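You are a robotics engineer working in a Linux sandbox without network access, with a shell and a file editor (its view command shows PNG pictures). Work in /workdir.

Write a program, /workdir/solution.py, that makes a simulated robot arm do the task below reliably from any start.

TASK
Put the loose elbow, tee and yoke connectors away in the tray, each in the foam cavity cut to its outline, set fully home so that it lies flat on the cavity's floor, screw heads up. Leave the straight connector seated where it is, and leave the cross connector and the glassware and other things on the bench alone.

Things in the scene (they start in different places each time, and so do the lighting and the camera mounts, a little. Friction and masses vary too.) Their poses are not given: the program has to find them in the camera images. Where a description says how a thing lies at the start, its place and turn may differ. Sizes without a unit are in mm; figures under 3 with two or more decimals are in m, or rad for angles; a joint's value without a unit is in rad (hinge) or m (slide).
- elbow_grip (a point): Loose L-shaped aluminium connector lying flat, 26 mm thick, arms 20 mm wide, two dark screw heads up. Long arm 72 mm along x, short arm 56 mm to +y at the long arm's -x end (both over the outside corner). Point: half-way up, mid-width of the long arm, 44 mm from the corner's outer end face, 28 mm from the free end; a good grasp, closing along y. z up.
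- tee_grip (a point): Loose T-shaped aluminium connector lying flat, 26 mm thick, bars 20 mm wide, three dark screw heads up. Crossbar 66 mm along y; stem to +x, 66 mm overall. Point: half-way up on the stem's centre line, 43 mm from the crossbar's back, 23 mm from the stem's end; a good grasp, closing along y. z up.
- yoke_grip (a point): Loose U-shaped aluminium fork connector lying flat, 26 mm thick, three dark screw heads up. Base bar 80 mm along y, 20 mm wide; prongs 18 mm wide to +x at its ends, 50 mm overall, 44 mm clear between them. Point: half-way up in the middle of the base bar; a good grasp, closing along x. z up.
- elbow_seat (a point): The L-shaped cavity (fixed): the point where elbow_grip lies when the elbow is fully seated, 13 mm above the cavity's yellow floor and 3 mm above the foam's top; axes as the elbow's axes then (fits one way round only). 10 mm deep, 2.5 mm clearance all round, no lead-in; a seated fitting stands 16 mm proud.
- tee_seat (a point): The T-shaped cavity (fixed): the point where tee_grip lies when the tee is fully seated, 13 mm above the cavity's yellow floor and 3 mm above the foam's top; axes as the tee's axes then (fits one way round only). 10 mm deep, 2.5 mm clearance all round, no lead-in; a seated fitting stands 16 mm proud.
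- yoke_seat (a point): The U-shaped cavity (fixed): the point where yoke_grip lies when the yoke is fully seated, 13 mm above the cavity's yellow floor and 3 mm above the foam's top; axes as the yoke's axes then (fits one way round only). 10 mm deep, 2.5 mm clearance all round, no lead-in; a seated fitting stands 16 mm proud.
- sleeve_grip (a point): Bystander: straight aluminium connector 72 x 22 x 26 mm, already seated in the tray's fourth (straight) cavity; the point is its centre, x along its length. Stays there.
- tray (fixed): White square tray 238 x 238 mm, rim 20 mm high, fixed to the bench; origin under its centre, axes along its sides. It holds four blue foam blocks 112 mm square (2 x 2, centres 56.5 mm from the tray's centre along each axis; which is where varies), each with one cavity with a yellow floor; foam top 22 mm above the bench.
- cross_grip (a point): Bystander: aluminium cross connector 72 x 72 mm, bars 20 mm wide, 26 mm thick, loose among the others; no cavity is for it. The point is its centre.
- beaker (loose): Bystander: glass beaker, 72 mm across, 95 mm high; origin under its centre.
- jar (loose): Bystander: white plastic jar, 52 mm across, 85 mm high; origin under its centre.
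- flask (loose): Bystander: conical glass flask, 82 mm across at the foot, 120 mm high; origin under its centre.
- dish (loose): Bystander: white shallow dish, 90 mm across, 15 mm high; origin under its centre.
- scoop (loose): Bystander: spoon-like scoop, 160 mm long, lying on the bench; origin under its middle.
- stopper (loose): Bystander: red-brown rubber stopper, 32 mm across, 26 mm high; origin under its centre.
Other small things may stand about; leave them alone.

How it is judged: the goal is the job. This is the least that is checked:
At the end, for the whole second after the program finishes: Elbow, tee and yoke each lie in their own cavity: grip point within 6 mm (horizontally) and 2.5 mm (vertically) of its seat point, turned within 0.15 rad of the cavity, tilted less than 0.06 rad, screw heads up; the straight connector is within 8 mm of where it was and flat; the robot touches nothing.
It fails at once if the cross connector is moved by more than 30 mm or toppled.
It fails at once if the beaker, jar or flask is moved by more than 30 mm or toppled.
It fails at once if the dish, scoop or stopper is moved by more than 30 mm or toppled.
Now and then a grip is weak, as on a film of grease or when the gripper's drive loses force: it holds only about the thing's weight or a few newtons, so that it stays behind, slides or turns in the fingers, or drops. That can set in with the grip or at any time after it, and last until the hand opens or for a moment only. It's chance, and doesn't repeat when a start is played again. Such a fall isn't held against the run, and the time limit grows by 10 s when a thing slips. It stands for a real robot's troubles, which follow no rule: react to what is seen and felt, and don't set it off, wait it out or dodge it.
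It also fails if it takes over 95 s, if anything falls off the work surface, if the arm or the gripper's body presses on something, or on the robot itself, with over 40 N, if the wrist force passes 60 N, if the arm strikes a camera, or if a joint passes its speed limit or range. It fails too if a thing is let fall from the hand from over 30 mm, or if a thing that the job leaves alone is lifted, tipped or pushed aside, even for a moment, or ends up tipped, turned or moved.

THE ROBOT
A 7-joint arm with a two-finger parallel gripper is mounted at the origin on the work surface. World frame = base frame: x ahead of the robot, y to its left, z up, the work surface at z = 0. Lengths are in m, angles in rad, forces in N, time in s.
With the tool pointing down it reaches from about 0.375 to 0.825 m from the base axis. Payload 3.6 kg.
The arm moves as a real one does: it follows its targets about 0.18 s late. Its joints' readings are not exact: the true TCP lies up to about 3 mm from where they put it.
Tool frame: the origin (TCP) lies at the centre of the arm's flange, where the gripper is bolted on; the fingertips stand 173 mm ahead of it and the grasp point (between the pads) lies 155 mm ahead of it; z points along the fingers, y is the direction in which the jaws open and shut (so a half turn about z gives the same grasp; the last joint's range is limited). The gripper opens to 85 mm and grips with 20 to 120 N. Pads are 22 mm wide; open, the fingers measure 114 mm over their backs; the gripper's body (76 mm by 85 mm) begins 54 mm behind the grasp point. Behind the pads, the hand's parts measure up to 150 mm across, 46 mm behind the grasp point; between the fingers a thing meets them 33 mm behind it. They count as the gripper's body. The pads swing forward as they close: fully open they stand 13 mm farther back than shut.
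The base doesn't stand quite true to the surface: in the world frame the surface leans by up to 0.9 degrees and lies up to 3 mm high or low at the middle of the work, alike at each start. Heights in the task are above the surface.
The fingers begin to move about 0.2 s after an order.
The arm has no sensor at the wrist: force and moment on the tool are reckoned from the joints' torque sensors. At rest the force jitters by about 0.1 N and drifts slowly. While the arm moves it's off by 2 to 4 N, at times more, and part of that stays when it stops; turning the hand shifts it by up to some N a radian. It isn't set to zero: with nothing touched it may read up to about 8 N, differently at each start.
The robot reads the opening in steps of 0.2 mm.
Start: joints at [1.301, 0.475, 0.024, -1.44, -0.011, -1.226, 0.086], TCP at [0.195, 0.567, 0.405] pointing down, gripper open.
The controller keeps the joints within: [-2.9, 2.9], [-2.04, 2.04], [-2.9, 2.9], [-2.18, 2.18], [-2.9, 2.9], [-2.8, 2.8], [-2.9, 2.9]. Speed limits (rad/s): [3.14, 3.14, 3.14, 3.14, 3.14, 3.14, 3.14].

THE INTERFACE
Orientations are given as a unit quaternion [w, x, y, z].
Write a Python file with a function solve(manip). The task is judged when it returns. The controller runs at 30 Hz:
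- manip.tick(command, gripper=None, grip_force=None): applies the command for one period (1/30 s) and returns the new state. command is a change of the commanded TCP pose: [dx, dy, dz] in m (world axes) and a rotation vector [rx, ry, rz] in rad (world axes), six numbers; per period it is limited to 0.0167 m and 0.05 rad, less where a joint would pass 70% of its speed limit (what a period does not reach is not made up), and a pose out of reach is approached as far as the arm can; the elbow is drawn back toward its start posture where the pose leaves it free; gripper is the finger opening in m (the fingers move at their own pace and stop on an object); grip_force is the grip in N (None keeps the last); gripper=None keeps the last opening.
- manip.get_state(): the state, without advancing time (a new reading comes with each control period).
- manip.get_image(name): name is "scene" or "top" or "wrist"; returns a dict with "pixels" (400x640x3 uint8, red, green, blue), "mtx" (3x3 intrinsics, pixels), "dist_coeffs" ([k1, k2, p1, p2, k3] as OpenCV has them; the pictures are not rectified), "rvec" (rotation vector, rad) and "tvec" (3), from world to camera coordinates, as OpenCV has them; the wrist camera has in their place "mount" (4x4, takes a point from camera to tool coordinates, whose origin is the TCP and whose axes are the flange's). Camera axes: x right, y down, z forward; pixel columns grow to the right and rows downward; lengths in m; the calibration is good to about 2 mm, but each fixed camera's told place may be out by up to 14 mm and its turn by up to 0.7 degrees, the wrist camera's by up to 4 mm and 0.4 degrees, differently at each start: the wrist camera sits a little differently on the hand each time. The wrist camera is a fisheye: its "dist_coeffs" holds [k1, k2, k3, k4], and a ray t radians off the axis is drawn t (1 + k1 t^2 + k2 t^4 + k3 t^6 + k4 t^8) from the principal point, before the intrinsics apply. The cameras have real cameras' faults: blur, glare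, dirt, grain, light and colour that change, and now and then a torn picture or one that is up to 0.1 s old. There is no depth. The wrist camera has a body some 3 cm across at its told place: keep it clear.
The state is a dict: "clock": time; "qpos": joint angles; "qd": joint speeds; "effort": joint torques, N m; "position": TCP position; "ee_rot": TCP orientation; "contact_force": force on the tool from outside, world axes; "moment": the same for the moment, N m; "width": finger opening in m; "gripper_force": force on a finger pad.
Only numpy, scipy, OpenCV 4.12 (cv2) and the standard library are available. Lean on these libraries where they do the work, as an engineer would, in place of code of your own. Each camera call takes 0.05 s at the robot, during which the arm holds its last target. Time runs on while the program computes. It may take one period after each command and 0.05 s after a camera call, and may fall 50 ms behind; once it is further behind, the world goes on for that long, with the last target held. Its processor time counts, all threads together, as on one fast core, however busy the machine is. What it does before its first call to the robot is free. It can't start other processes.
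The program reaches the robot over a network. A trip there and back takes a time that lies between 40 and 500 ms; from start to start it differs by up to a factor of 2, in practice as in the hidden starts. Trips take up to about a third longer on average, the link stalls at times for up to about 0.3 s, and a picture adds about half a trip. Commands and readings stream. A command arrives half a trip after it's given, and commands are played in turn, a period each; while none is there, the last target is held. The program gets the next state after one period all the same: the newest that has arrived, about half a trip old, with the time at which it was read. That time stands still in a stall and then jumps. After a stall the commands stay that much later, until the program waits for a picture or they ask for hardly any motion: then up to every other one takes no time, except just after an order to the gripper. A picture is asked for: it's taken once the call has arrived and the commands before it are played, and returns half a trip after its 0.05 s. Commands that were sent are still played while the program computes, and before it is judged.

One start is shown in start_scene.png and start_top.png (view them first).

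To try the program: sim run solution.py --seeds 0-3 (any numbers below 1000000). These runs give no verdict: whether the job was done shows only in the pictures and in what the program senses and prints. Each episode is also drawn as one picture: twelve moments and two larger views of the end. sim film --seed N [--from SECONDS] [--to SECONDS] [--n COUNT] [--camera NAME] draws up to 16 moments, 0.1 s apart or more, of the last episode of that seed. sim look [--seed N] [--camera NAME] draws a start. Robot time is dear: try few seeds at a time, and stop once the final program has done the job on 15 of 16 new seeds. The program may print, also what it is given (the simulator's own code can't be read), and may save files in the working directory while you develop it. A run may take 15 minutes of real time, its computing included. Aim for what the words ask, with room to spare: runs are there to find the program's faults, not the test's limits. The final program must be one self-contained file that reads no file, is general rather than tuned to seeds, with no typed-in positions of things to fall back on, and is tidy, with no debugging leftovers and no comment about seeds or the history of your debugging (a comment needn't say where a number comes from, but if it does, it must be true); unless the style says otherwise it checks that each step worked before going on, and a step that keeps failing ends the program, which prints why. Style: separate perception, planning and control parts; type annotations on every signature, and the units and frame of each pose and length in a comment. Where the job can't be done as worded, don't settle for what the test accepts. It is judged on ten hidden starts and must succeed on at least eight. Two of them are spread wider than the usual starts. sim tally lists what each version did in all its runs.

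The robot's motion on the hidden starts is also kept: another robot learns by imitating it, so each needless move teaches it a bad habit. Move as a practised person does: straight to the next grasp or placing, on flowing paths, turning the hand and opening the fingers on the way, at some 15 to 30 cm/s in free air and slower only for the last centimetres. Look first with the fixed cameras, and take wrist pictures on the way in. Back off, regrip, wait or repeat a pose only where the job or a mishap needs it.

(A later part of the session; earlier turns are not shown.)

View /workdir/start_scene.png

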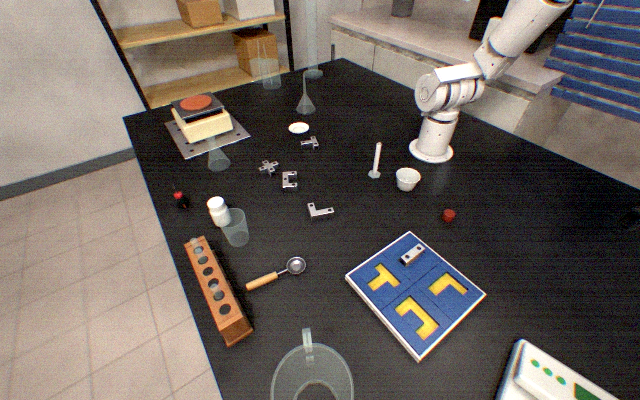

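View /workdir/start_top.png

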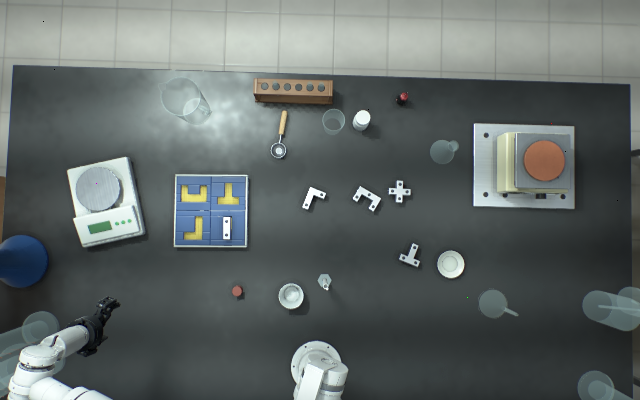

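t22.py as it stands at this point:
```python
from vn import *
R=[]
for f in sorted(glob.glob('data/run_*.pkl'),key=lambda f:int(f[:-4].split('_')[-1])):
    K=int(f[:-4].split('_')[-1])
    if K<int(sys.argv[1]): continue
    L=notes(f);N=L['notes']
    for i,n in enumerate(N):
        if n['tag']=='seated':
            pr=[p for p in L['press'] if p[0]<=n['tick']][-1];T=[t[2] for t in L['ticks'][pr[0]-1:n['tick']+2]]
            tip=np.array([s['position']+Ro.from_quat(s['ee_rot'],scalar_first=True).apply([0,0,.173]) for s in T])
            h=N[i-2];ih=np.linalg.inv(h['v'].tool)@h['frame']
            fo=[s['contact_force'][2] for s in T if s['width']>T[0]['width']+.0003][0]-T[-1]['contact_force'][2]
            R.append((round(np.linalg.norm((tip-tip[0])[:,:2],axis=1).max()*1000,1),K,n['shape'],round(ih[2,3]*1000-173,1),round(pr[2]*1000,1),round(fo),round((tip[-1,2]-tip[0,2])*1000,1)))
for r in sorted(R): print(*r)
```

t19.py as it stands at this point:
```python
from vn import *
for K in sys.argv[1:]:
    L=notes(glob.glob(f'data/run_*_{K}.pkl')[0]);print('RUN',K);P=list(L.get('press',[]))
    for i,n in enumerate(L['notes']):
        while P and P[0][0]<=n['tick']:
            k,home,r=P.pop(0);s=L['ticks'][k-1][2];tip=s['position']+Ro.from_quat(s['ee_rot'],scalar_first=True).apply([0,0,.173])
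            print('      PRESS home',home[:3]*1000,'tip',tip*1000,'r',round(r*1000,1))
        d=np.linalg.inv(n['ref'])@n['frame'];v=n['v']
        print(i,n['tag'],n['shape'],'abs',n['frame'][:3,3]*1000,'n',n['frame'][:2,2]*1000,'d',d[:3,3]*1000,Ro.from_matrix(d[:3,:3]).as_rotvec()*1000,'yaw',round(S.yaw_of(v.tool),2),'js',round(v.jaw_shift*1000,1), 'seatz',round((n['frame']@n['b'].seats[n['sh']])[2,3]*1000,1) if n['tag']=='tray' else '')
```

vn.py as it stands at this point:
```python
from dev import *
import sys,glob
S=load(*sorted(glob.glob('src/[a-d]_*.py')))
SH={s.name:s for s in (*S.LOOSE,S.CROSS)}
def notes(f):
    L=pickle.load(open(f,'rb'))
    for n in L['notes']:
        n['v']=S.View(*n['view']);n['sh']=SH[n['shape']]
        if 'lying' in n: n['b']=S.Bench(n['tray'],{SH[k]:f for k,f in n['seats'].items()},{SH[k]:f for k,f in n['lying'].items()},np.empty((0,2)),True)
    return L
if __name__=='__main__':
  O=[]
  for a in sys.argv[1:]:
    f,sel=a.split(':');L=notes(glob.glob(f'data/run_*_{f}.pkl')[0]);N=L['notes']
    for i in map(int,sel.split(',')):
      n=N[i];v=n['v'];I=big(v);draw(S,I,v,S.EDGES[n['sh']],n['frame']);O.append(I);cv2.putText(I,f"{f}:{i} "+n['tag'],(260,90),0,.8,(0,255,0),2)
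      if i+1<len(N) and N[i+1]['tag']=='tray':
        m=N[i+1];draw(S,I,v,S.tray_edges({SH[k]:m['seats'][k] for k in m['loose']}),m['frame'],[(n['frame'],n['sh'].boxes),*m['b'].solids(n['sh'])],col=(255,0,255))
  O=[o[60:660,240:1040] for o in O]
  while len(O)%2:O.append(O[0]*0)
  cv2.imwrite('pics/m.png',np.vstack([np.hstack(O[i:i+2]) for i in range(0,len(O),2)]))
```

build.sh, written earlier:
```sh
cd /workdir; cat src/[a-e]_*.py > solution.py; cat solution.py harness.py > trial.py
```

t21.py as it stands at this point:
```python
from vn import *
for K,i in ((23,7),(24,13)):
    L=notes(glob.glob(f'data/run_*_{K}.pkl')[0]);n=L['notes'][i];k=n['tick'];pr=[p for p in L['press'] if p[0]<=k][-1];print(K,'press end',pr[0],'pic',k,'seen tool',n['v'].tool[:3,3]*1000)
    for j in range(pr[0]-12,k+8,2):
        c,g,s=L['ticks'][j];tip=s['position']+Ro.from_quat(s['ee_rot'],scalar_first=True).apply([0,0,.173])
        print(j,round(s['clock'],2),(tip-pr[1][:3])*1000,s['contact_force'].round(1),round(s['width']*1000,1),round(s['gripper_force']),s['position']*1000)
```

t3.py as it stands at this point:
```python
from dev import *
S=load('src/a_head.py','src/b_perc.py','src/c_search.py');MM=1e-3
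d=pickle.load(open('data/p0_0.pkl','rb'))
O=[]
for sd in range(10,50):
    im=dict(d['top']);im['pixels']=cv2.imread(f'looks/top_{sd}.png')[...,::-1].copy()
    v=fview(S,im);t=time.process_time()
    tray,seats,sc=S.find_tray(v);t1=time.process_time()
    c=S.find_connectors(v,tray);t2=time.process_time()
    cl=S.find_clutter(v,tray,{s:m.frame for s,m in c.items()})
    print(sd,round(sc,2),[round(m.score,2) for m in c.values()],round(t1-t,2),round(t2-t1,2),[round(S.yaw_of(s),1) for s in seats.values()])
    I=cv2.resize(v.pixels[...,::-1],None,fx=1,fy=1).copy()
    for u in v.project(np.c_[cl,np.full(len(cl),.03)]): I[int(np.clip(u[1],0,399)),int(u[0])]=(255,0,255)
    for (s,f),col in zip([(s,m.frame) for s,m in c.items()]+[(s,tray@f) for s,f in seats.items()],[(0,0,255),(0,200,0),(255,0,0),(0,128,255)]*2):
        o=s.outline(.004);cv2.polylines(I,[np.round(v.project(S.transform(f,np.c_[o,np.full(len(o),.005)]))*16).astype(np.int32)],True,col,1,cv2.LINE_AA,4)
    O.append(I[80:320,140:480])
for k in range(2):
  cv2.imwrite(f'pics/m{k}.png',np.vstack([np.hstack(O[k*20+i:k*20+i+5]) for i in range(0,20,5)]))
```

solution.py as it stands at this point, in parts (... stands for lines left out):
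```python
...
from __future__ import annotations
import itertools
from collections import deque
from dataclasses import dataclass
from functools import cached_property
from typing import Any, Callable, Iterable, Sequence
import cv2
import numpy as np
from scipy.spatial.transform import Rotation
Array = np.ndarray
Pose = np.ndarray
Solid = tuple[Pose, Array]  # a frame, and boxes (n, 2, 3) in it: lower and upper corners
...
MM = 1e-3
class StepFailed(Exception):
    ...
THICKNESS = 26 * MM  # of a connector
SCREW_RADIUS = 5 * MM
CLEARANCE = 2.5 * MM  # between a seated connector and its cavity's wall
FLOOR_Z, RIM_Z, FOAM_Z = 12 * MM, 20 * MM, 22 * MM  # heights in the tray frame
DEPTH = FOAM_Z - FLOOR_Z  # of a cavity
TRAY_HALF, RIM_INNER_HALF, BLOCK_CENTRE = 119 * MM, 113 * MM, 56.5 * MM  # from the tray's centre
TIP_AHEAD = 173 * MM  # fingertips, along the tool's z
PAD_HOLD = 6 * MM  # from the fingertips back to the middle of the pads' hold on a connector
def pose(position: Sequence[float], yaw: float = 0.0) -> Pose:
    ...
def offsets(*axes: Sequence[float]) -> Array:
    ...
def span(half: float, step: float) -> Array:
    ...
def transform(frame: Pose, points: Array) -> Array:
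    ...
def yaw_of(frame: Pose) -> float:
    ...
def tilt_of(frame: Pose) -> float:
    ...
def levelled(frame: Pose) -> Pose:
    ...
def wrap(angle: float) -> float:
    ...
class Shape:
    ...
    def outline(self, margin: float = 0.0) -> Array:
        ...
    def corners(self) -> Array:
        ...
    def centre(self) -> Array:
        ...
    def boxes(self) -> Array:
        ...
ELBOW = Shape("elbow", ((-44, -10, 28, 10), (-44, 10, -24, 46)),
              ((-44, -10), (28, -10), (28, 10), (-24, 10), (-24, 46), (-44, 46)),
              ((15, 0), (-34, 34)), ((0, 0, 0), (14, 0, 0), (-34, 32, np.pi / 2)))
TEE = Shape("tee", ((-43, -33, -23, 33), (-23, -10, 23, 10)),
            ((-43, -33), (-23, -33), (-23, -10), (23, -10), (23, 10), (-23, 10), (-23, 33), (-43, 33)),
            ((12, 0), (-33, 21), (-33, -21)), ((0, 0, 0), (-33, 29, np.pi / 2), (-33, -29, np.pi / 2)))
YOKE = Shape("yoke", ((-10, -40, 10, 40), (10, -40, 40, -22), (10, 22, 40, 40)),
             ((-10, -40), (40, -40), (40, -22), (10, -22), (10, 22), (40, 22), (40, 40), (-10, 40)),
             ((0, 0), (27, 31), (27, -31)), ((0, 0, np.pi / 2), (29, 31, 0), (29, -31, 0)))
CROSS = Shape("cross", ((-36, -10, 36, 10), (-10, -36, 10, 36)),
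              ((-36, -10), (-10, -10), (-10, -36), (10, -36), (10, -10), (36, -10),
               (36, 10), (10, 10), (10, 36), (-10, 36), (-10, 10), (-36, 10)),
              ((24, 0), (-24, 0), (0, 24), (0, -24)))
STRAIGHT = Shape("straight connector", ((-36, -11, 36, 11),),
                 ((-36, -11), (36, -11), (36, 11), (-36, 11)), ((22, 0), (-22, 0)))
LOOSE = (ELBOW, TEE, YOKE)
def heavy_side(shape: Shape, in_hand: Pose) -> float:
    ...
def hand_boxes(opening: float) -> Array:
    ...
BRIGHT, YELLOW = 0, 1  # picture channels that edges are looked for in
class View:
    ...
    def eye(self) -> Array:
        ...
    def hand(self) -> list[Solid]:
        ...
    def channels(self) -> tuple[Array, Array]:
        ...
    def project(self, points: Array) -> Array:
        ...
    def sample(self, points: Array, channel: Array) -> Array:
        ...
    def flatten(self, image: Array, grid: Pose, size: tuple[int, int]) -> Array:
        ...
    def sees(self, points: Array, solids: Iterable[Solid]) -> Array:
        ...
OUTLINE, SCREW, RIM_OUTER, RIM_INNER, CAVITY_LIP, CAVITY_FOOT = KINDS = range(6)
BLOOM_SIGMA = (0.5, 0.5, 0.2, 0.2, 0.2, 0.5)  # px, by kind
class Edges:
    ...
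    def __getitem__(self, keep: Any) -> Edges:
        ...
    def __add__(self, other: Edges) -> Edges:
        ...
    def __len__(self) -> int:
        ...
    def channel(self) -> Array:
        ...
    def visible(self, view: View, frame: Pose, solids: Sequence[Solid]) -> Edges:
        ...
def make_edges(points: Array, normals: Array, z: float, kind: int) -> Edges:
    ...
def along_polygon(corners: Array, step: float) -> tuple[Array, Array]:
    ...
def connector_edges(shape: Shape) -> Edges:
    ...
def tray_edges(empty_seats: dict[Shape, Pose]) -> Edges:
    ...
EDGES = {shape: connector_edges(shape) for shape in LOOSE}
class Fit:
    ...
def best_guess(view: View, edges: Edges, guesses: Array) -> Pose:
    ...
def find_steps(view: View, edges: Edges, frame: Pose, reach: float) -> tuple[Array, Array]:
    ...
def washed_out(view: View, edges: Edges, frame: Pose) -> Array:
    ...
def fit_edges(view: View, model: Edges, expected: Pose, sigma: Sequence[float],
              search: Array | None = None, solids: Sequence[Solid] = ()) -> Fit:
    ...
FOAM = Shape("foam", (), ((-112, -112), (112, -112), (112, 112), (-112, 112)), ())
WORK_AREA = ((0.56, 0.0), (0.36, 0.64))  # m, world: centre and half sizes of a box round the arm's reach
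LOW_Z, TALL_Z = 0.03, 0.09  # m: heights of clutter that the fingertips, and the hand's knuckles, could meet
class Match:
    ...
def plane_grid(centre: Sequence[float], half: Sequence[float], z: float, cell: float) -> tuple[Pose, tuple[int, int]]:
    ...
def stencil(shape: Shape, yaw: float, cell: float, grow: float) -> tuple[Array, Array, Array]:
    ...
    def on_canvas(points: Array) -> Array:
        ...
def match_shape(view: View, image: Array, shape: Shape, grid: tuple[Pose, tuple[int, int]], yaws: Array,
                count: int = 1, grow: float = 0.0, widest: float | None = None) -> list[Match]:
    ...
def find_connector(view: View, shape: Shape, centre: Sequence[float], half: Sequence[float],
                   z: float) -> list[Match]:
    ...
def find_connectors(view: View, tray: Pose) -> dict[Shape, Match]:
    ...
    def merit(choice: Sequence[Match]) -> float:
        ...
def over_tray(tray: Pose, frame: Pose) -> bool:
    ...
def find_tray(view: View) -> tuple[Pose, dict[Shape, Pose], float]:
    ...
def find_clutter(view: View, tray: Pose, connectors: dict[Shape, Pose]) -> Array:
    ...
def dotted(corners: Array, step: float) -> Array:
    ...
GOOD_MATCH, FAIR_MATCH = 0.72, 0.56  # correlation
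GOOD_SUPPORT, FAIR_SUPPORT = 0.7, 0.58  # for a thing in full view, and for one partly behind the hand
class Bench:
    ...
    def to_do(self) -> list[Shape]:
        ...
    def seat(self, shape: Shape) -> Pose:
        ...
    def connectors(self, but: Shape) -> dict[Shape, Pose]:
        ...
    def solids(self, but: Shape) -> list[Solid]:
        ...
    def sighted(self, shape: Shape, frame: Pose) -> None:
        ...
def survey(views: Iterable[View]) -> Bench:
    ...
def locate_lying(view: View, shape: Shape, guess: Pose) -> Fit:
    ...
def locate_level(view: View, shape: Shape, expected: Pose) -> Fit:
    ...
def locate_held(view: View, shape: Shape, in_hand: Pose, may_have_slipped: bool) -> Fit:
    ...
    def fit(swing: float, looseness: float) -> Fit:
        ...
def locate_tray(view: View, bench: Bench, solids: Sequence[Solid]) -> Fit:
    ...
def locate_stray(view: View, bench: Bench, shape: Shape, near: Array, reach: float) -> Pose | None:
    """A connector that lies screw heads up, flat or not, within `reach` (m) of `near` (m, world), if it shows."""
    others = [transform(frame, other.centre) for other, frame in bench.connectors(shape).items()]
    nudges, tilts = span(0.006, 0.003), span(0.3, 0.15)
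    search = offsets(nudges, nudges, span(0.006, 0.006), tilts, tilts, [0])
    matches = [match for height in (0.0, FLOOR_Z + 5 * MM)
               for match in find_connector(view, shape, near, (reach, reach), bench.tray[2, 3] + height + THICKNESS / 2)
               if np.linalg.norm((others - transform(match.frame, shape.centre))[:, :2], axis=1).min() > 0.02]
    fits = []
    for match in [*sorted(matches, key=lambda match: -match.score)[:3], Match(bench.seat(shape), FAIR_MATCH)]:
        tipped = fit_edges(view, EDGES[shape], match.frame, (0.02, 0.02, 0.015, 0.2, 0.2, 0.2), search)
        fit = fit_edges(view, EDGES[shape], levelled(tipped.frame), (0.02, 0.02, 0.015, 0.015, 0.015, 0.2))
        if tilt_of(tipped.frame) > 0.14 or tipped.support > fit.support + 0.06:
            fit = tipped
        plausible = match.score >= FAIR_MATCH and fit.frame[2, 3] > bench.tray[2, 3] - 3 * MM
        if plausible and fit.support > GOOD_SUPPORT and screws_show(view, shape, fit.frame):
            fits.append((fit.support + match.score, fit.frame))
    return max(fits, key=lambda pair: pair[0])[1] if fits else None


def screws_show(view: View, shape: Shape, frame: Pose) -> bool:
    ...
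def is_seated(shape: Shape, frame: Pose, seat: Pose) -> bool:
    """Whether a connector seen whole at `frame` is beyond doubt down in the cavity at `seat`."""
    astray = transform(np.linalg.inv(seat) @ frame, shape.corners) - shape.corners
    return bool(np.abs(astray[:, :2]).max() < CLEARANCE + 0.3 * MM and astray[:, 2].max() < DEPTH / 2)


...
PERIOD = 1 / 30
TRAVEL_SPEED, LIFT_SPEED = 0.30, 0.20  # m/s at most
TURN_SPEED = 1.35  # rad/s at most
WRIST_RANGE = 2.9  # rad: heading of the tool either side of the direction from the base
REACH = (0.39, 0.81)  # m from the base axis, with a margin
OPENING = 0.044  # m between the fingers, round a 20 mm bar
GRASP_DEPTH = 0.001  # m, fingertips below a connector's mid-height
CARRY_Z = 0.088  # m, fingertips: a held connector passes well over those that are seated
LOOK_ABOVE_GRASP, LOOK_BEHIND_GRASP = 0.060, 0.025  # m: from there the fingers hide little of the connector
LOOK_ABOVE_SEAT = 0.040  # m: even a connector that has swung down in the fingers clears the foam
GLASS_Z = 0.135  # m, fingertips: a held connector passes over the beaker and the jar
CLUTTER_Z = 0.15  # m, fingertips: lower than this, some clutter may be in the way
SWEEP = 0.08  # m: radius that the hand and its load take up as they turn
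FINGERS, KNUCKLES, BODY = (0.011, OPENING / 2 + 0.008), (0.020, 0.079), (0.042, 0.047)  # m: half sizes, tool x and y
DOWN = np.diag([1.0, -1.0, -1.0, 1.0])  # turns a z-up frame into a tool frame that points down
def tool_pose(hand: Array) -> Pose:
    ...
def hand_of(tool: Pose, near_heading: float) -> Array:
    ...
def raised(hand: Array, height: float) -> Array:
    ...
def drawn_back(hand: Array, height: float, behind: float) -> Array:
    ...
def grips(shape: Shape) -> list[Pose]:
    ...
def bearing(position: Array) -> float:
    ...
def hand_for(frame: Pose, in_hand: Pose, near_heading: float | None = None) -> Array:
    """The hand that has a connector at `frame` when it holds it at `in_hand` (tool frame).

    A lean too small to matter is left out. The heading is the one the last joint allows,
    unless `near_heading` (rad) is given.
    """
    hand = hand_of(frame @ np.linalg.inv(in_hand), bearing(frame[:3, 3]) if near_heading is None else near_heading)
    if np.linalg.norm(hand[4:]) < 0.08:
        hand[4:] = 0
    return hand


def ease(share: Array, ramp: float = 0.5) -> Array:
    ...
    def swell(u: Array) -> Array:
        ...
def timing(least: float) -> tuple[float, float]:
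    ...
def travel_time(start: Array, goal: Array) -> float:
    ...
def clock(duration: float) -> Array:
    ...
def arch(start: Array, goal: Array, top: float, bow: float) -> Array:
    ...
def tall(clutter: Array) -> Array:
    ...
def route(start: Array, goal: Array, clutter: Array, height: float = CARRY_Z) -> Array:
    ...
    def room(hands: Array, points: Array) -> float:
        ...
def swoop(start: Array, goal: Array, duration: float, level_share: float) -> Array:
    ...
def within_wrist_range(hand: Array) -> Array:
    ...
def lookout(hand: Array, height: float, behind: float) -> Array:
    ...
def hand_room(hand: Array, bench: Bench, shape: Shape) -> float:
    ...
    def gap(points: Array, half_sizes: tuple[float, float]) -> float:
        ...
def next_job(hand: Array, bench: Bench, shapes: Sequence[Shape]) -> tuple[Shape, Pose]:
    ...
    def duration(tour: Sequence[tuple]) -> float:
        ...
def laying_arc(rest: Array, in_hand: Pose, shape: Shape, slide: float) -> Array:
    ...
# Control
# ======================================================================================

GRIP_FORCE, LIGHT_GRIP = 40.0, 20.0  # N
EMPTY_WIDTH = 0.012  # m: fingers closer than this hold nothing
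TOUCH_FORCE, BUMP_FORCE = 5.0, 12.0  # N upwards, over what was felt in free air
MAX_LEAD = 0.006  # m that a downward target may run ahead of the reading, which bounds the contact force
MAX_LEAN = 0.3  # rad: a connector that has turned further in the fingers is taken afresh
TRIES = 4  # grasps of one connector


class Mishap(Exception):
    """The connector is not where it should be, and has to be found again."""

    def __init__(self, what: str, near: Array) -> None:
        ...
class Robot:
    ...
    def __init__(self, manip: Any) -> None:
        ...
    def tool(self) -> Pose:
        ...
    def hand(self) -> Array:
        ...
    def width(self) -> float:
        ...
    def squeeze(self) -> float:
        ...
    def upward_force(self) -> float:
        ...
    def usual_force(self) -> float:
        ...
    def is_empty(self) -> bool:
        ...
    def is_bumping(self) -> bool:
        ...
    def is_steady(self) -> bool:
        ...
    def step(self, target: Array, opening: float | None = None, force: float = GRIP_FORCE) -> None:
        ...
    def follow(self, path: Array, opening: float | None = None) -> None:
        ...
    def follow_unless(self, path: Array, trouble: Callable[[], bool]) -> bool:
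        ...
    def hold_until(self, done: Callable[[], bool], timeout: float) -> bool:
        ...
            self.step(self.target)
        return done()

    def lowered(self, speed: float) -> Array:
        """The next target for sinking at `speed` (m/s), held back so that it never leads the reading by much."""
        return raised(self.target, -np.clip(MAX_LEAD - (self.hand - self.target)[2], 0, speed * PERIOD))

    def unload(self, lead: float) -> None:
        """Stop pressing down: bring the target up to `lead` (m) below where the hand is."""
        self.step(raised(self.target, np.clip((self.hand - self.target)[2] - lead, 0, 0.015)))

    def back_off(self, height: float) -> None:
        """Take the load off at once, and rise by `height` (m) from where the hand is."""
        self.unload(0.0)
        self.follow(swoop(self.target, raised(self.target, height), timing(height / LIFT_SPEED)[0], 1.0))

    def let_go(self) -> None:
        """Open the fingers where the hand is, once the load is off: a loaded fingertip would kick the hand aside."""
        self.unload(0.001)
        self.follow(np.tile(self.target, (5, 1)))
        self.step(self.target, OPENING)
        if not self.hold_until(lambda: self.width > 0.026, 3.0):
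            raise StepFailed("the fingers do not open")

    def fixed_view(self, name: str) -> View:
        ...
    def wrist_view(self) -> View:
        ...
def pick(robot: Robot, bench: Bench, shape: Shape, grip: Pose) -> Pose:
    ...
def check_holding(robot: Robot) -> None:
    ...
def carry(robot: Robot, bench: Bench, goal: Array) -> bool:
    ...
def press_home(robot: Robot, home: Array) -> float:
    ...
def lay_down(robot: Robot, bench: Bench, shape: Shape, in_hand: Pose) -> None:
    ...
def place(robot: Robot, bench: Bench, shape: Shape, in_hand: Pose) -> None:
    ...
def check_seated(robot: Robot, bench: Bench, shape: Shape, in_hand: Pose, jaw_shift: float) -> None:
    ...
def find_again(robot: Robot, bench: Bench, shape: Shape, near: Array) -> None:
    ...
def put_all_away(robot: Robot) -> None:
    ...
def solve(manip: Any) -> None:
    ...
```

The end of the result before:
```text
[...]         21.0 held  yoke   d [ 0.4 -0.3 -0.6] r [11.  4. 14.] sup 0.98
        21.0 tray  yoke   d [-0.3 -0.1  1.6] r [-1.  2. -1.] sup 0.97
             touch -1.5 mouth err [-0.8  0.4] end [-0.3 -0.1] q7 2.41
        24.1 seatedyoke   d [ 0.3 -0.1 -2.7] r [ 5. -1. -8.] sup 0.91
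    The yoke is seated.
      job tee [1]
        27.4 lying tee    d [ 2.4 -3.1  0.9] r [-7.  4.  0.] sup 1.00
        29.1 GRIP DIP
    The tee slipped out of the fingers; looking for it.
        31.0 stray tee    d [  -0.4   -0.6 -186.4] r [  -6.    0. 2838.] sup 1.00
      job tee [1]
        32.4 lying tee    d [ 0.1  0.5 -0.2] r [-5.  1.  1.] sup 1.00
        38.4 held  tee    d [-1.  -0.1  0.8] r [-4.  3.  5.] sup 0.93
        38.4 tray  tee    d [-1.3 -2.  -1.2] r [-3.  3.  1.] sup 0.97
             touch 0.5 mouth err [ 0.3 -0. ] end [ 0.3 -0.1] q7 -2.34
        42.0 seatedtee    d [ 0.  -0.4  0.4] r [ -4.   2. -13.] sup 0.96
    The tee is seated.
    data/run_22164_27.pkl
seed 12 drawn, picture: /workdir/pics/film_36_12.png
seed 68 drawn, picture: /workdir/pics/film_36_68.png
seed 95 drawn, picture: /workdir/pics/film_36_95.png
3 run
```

```bash
cd /workdir && sim tally | tail -1; sed -i 's/((23,7),(24,13))/((28,7),)/; s/pr\[0\]-12,k+8,2/pr[0]-10,k+6,1/' t21.py; export OMP_NUM_THREADS=1; python3 t21.py; python3 t22.py 27;  python3 t19.py 29 | head -18; python3 vn.py 29:0,1,3,5,6 28:7
```

View /workdir/pics/m.png

```text
The program as it stands hasn't run.
28 press end 614 pic 632 seen tool [567.19  88.28 197.04]
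604 22.53 [-0.06 -0.03 -1.16] [ 1.4 -2.9 -0.8] 19.0 41 [567.09  88.66 201.06]
605 22.57 [-0.06 -0.04 -1.58] [ 1.2 -3.  -0.4] 19.0 41 [567.09  88.65 200.64]
606 22.61 [-0.06 -0.03 -1.92] [ 1.1 -2.1 -0.9] 19.0 41 [567.09  88.66 200.3 ]
607 22.63 [-0.06 -0.04 -2.17] [ 0.4 -2.4 -1. ] 19.0 41 [567.09  88.65 200.05]
608 22.67 [-0.06 -0.04 -2.5 ] [ 0.1 -2.2 -1. ] 19.0 41 [567.09  88.65 199.72]
609 22.7 [-0.01 -0.06 -2.79] [ 0.7 -2.4  0.1] 19.0 41 [567.12  88.64 199.43]
610 22.73 [ 0.06 -0.1  -3.03] [-0.1 -2.7  1.1] 19.0 41 [567.17  88.6  199.19]
611 22.77 [ 0.15 -0.14 -3.25] [-0.1 -1.5  1.7] 19.0 41 [567.22  88.56 198.97]
612 22.8 [ 0.24 -0.16 -3.46] [-0.2 -1.7  3. ] 19.0 41 [567.28  88.54 198.76]
613 22.83 [ 0.3  -0.2  -3.65] [ 0.6 -1.5  4. ] 19.0 41 [567.32  88.51 198.56]
614 22.87 [ 0.27 -0.23 -3.73] [ 0.4 -1.1  7.1] 19.0 42 [567.35  88.48 198.49]
615 22.91 [ 0.25 -0.24 -3.78] [ 1.  -0.8  9.7] 19.0 42 [567.38  88.49 198.44]
616 22.93 [ 0.25 -0.24 -3.8 ] [ 1.  -1.1 11. ] 19.0 42 [567.41  88.5  198.42]
617 22.97 [ 0.24 -0.24 -3.82] [ 0.9 -0.7 13.2] 19.0 43 [567.44  88.51 198.4 ]
618 23.01 [ 0.25 -0.25 -3.86] [-1.1 -0.7 17.5] 19.0 44 [567.45  88.5  198.35]
619 23.03 [ 0.25 -0.24 -3.89] [-1.9 -0.6 19.9] 19.0 45 [567.47  88.51 198.33]
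620 23.07 [ 0.28 -0.24 -3.92] [-3.5 -0.4 23. ] 19.0 46 [567.52  88.54 198.3 ]
621 23.1 [ 0.28 -0.24 -3.92] [-3.6 -0.6 23.6] 19.0 46 [567.54  88.56 198.3 ]
622 23.14 [ 0.26 -0.24 -3.92] [-2.9 -0.1 23.5] 19.0 46 [567.59  88.61 198.29]
623 23.17 [ 0.26 -0.24 -3.92] [-2.4  0.1 23.4] 19.0 46 [567.62  88.63 198.3 ]
624 23.2 [ 0.26 -0.23 -3.9 ] [-2.2 -0.2 21. ] 19.0 46 [567.65  88.65 198.32]
625 23.23 [ 0.25 -0.23 -3.88] [-1.5  0.2 19.7] 19.0 45 [567.68  88.67 198.33]
626 23.27 [ 0.25 -0.23 -3.88] [-1.5  0.2 19. ] 19.0 45 [567.71  88.68 198.34]
627 23.3 [ 0.25 -0.22 -3.86] [-1.5  0.2 18. ] 19.0 45 [567.74  88.69 198.35]
628 23.33 [ 0.25 -0.22 -3.86] [-1.2  0.3 18.2] 19.0 45 [567.76  88.69 198.35]
629 23.38 [ 0.25 -0.23 -3.86] [-0.9  0.3 17.6] 19.0 45 [567.76  88.69 198.36]
630 23.4 [ 0.22 -0.84 -4.11] [ 0.6 -0.3 11.9] 21.5 8 [567.75  88.39 198.11]
631 23.44 [-0.08 -2.9  -4.21] [-0.7 -5.5  5.5] 27.4 3 [567.64  86.95 197.99]
632 23.72 [-0.84  1.71 -5.51] [ 1.5  1.8 -1.8] 44.0 0 [566.83  90.35 196.71]
633 23.76 [-0.69  1.53 -5.2 ] [ 1.4 -1.5 -1.4] 44.0 0 [566.9   90.19 197.01]
634 23.79 [-0.45  1.12 -4.9 ] [ 1.5 -0.9 -1.5] 44.0 0 [567.04  89.79 197.32]
635 23.82 [-0.37  0.9  -4.69] [ 0.3 -0.3 -1.5] 44.0 0 [567.07  89.58 197.53]
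636 23.86 [-0.19  0.76 -4.37] [ 0.8  0.5 -2.2] 44.0 0 [567.14  89.43 197.85]
637 23.89 [-0.11  0.81 -4.13] [ 1.1  0.2 -1.6] 44.0 0 [567.16  89.47 198.08]
0.2 27 tee 0.2 0.5 -1 0.6
0.3 29 tee 0.1 -3.3 8 -0.7
0.4 27 yoke 1.5 -1.5 13 -1.4
0.4 28 elbow 4.2 0.8 2 -0.6
0.4 28 yoke 0.4 -1.1 0 1.1
0.4 29 yoke 1.4 -0.9 1 -0.4
0.5 28 tee 1.1 -0.8 0 -0.7
0.5 29 elbow 1.4 1.5 -1 -1.3
0.7 27 elbow 0.9 1.8 12 -1.4
2.7 28 elbow 0.1 -3.7 13 -1.5
RUN 29
0 lying elbow abs [ 569.88 -141.81   12.12] n [1.11 9.69] d [-21.65  14.04  -0.88] [-6.    7.68 15.25] yaw 0.79 js 0.0 seatz 
1 held elbow abs [585.94 323.8   66.42] n [-73.73  -8.52] d [0.89 0.67 0.15] [ -0.44 -71.89   7.62] yaw 0.17 js -0.9 seatz 
2 tray elbow abs [529.06 272.14   6.67] n [-8.2  -8.05] d [ 0.67 -1.44  7.54] [ 6.51 -9.46  1.98] yaw 0.17 js -0.9 seatz 32.5
      PRESS home [585.49 320.33  33.02] tip [585.74 320.38  42.2 ] r 9.2
3 held elbow abs [585.24 320.71  54.52] n [-63.96  -4.68] d [-0.08 -0.05 -0.04] [-1.06  8.71  3.21] yaw 0.17 js 0.0 seatz 
4 tray elbow abs [529.23 272.25   6.6 ] n [-10.56  -7.71] d [ 0.19  0.08 -0.08] [-0.75 -2.27  0.24] yaw 0.17 js 0.0 seatz 32.6
      PRESS home [585.65 320.52  33.1 ] tip [585.61 320.35  42.01] r 8.9
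5 stray elbow abs [ 570.25 -138.03   10.23] n [ 81.34 147.88] d [ 0.37  3.78 -1.89] [-105.99  138.69  828.67] yaw 0.8 js 0.0 seatz 
6 lying elbow abs [ 570.21 -139.23   11.67] n [54.79 84.41] d [-1.13 -0.83  1.25] [ 23.75 -65.25 -12.14] yaw 0.83 js 0.0 seatz 
7 stray elbow abs [ 569.45 -136.68   17.35] n [ 0.39 12.43] d [  -8.33  -13.12 -184.56] [-11.54   5.52 830.64] yaw 0.82 js 0.0 seatz 
8 lying elbow abs [ 569.61 -136.93   17.27] n [-0.12 17.72] d [-0.08 -0.29 -0.08] [-3.95  3.56 -5.7 ] yaw 0.83 js 0.0 seatz 
9 held elbow abs [585.91 321.68  74.5 ] n [-11.98   2.77] d [-0.   -0.15 -0.41] [-0.75 -8.77 -4.5 ] yaw 0.18 js 0.2 seatz 
10 tray elbow abs [529.2  271.9    6.73] n [-10.49 -10.54] d [-0.09 -0.33  0.13] [ 2.81 -0.42 -0.83] yaw 0.18 js 0.2 seatz 32.8
      PRESS home [587.25 321.11  34.28] tip [587.5  321.05  35.8 ] r 1.5
11 seated elbow abs [584.48 320.45  32.47] n [-10.91  -8.37] d [-1.35 -0.03 -0.35] [-2.22 -0.03  9.1 ] yaw 0.18 js 0.2 seatz 
12 lying tee abs [717.68 -10.28  17.62] n [-18.87  -2.85] d [-0.94 -0.95  5.5 ] [-16.34  -9.87  16.4 ] yaw -0.4 js 0.0 seatz 
13 held tee abs [492.79 209.42  72.85] n [ 0.43 -1.07] d [0.66 0.38 0.06] [ 1.67 -2.63 15.45] yaw -1.4 js -0.7 seatz
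```

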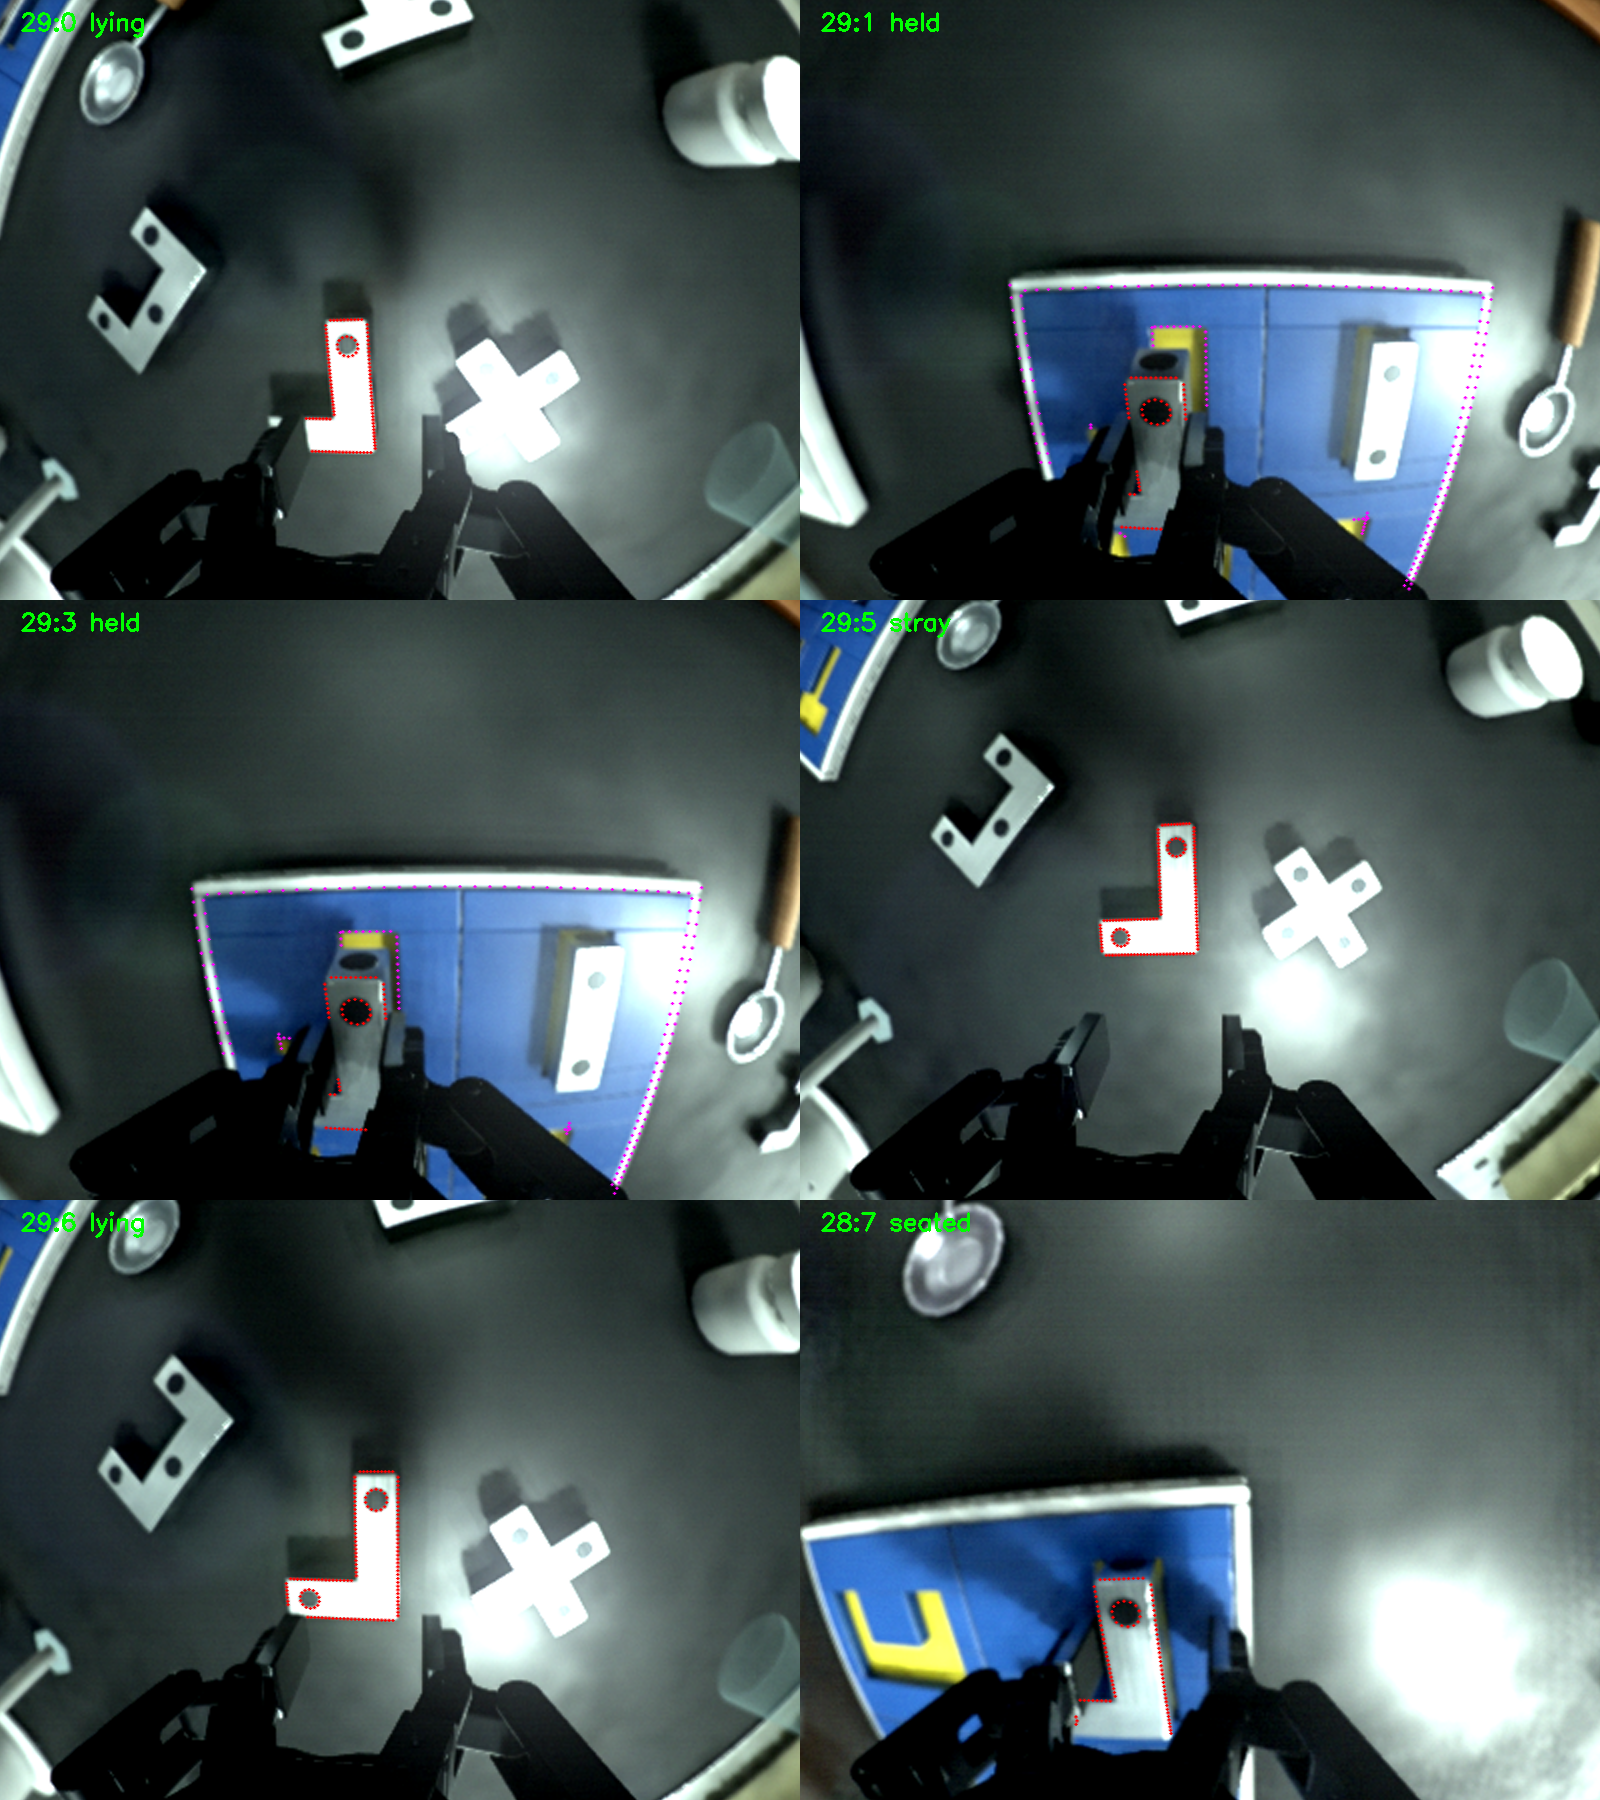

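```bash
cd /workdir && cat > t32.py <<'E'
from vn import *
for f in sorted(glob.glob('data/run_*.pkl'),key=lambda f:int(f[:-4].split('_')[-1])):
    K=int(f[:-4].split('_')[-1])
    if K<int(sys.argv[1]): continue
    L=notes(f);N=L['notes'];T=L['ticks'];z=L['images'][0][2]['position'][2]+np.cumsum([t[0][2] for t in T]);r=np.array([t[2]['position'][2] for t in T]);F=np.array([t[2]['contact_force'][2] for t in T]);lead=(r-z)*1000
    for i,n in enumerate(N):
        if n['tag']=='seated':
            k=[p for p in L['press'] if p[0]<=n['tick']][-1][0];h=N[i-2]['tick'];W=[t[2]['width'] for t in T]
            o=next(j for j in range(k,len(T)) if W[j]>W[k]+.0003)-1;F0=np.median(F[k-30:k])
            print(K,n['shape'],'look lead',lead[h].round(1),'touch lead',lead[k-1].round(1),'F',(F[k-1]-F0).round(),'peak',(F[k:o].max()-F0).round(),'| open lead',lead[o].round(1),'F',(F[o]-F0).round(),'dz',((r[o]-r[k-1])*1000).round(1),'after lead',lead[n['tick']].round(1),'ticks',o-k)
E
OMP_NUM_THREADS=1 python3 t32.py 23
```

```text
23 elbow look lead 1.7 touch lead 4.8 F 7.0 peak 16.0 | open lead 1.6 F 6.0 dz 0.1 after lead 1.5 ticks 8
23 tee look lead 2.1 touch lead 6.0 F 7.0 peak 21.0 | open lead 1.3 F 20.0 dz -0.2 after lead -0.1 ticks 15
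23 yoke look lead 1.8 touch lead 5.0 F 7.0 peak 16.0 | open lead 1.4 F 15.0 dz -0.1 after lead 0.1 ticks 8
24 elbow look lead 1.6 touch lead 5.5 F 7.0 peak 19.0 | open lead 1.1 F 19.0 dz -0.5 after lead 0.8 ticks 9
24 yoke look lead 1.8 touch lead 5.3 F 6.0 peak 15.0 | open lead 1.4 F 7.0 dz -0.1 after lead 1.7 ticks 11
24 tee look lead 1.6 touch lead 4.8 F 6.0 peak 22.0 | open lead 1.3 F 21.0 dz -0.2 after lead 0.3 ticks 9
25 yoke look lead 1.8 touch lead 4.8 F 5.0 peak 20.0 | open lead 1.3 F 16.0 dz -0.2 after lead 0.9 ticks 9
25 elbow look lead 2.4 touch lead 4.9 F 5.0 peak 13.0 | open lead 1.0 F 13.0 dz -0.5 after lead -0.1 ticks 8
25 tee look lead -0.8 touch lead 4.9 F 5.0 peak 20.0 | open lead 1.1 F 21.0 dz -0.4 after lead -1.4 ticks 8
27 elbow look lead -0.0 touch lead 5.1 F 7.0 peak 24.0 | open lead 0.8 F 19.0 dz -0.2 after lead -0.7 ticks 13
27 yoke look lead 1.0 touch lead 4.9 F 7.0 peak 22.0 | open lead 0.6 F 18.0 dz -0.4 after lead -0.7 ticks 13
27 tee look lead 1.8 touch lead 4.6 F 6.0 peak 19.0 | open lead 1.4 F 1.0 dz 0.4 after lead -0.0 ticks 13
28 tee look lead 0.2 touch lead 5.2 F 6.0 peak 33.0 | open lead 0.9 F 20.0 dz -0.1 after lead 0.0 ticks 15
28 elbow look lead -0.4 touch lead 5.3 F 6.0 peak 26.0 | open lead 0.8 F 20.0 dz -0.2 after lead -0.9 ticks 15
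28 elbow look lead 1.8 touch lead 5.1 F 5.0 peak 21.0 | open lead 0.9 F 19.0 dz -0.1 after lead 0.3 ticks 15
28 yoke look lead 1.8 touch lead 5.3 F 7.0 peak 12.0 | open lead 1.0 F 3.0 dz -0.0 after lead 0.1 ticks 15
29 elbow look lead 1.8 touch lead 5.7 F 8.0 peak 20.0 | open lead 0.8 F 19.0 dz -0.2 after lead -0.5 ticks 17
29 tee look lead 1.7 touch lead 5.3 F 7.0 peak 27.0 | open lead 0.8 F 22.0 dz -0.2 after lead 0.1 ticks 15
29 yoke look lead 1.2 touch lead 5.5 F 6.0 peak 29.0 | open lead 0.7 F 20.0 dz -0.3 after lead 0.2 ticks 15
```

```bash
cd /workdir && python3 - <<'E'
def sub(f,a,b):
    s=open(f).read();assert s.count(a)==1,(f,a);open(f,'w').write(s.replace(a,b))
e='src/e_ctrl.py';c='src/c_search.py';p='src/d_plan.py'
sub(e,"self.unload(0.001)\n","self.unload()\n")
sub(e,'''    def unload(self, lead: float) -> None:
        """Stop pressing down: bring the target up to `lead` (m) below where the hand is."""
        self.step(raised(self.target, np.clip((self.hand - self.target)[2] - lead, 0, 0.015)))
''','''    def unload(self) -> None:
        """Stop pressing down: bring the target up past the hand, far enough to undo the joints' friction."""
        self.step(raised(self.target, np.clip((self.hand - self.target)[2] + FRICTION_LEAD, 0, 0.015)))
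''')
sub(e,"self.unload(0.0)\n","self.unload()\n")
sub(e,"MAX_LEAN =","FRICTION_LEAD = 0.002  # m that a target must lead the reading before the arm moves\nMAX_LEAN =")
sub(p,"np.linalg.norm(hand[4:]) < 0.08","np.linalg.norm(hand[4:]) < 0.055")
sub(c,"if tilt_of(tipped.frame) > 0.14 or tipped.support > fit.support + 0.06:","if (tilt_of(tipped.frame) > 0.14 and over_tray(bench.tray, fit.frame)) or tipped.support > fit.support + 0.06:")
sub(c,"CLEARANCE + 0.3 * MM","CLEARANCE + 0.8 * MM")
E
cat > t33.py <<'E'
from vn import *
for f in sorted(glob.glob('data/run_*.pkl'),key=lambda f:int(f[:-4].split('_')[-1])):
    K=int(f[:-4].split('_')[-1])
    if K<14: continue
    N=notes(f)['notes']
    for i,n in enumerate(N):
        if n['tag']=='stray':
            b=n['b'];fr=S.locate_stray(n['v'],b,n['sh'],n['frame'][:3,3],.14)
            if fr is None: print(K,i,'none');continue
            if i+1<len(N) and N[i+1]['tag']=='tray': b.tray=N[i+1]['frame']
            a=S.transform(np.linalg.inv(b.seat(n['sh']))@fr,n['sh'].corners)-n['sh'].corners
            print(K,i,n['shape'],'moved',(fr-n['frame'])[:3,3]*1000,'tilt',round(S.tilt_of(fr),2),'xy',round(abs(a[:,:2]).max()*1000,1),'z',round(a[:,2].max()*1000,1),S.is_seated(n['sh'],fr,b.seat(n['sh'])))
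E
OMP_NUM_THREADS=1 python3 t33.py; sh build.sh; awk 'length>120' solution.py; sim tally | tail -3
```

```text
14 1 elbow moved [ 0.32 -0.34  1.13] tilt 0.01 xy 3.0 z 1.5 True
14 8 tee moved [-0.14  0.59 -0.39] tilt 0.01 xy 560.5 z -10.3 False
15 1 elbow moved [0.7  0.35 2.14] tilt 0.01 xy 50.9 z 10.6 False
15 8 yoke moved [-0.32  0.09 -0.9 ] tilt 0.01 xy 437.6 z -14.1 False
15 14 tee moved [ 0.71 -0.13  1.79] tilt 0.01 xy 3.6 z -1.1 False
16 1 tee moved [ 0.16 -0.91 -0.95] tilt 0.01 xy 285.2 z -8.6 False
16 7 elbow moved [-0.92 -0.32  0.71] tilt 0.01 xy 240.2 z -11.6 False
16 13 yoke moved [-0.18  0.5  -0.86] tilt 0.02 xy 361.0 z -10.2 False
20 9 none
20 10 none
20 11 none
21 9 elbow moved [ 0.   -0.    0.03] tilt 0.01 xy 442.6 z -13.7 False
22 17 tee moved [ 0.01 -0.   -0.01] tilt 0.01 xy 339.7 z -11.9 False
23 8 tee moved [0.02 0.   0.1 ] tilt 0.02 xy 2.2 z -2.1 True
24 14 tee moved [ 0.1  -0.    0.14] tilt 0.15 xy 1.8 z -0.2 True
25 5 yoke moved [-0.75  2.45 -0.76] tilt 0.02 xy 291.6 z -15.7 False
25 6 yoke moved [-0.2   3.13 -2.43] tilt 0.01 xy 290.9 z -17.3 False
25 7 yoke moved [ 0.01  0.01 -0.03] tilt 0.02 xy 291.0 z -14.9 False
25 17 tee moved [0.   0.   0.01] tilt 0.0 xy 505.0 z -19.4 False
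27 9 tee moved [-0.01 -0.01  0.1 ] tilt 0.0 xy 451.3 z -12.4 False
28 8 elbow moved [-0.04  0.02 -0.11] tilt 0.0 xy 2.9 z 1.8 True
29 5 elbow moved [-0.21  0.13 -0.54] tilt 0.16 xy 485.3 z -11.7 False
29 7 elbow moved [0.05 0.03 0.13] tilt 0.01 xy 484.5 z -10.4 False
version 11, trial.py: 3 runs, on seeds 1004,1006-1007; peak wrist force 22 N, highest fall 1 mm, largest shift of a thing to be left alone 0 mm
version 12, trial.py: 3 runs, on seeds 12,68,95; peak wrist force 33 N, highest fall 0 mm, largest shift of a thing to be left alone 0 mm
The program as it stands hasn't run.
```

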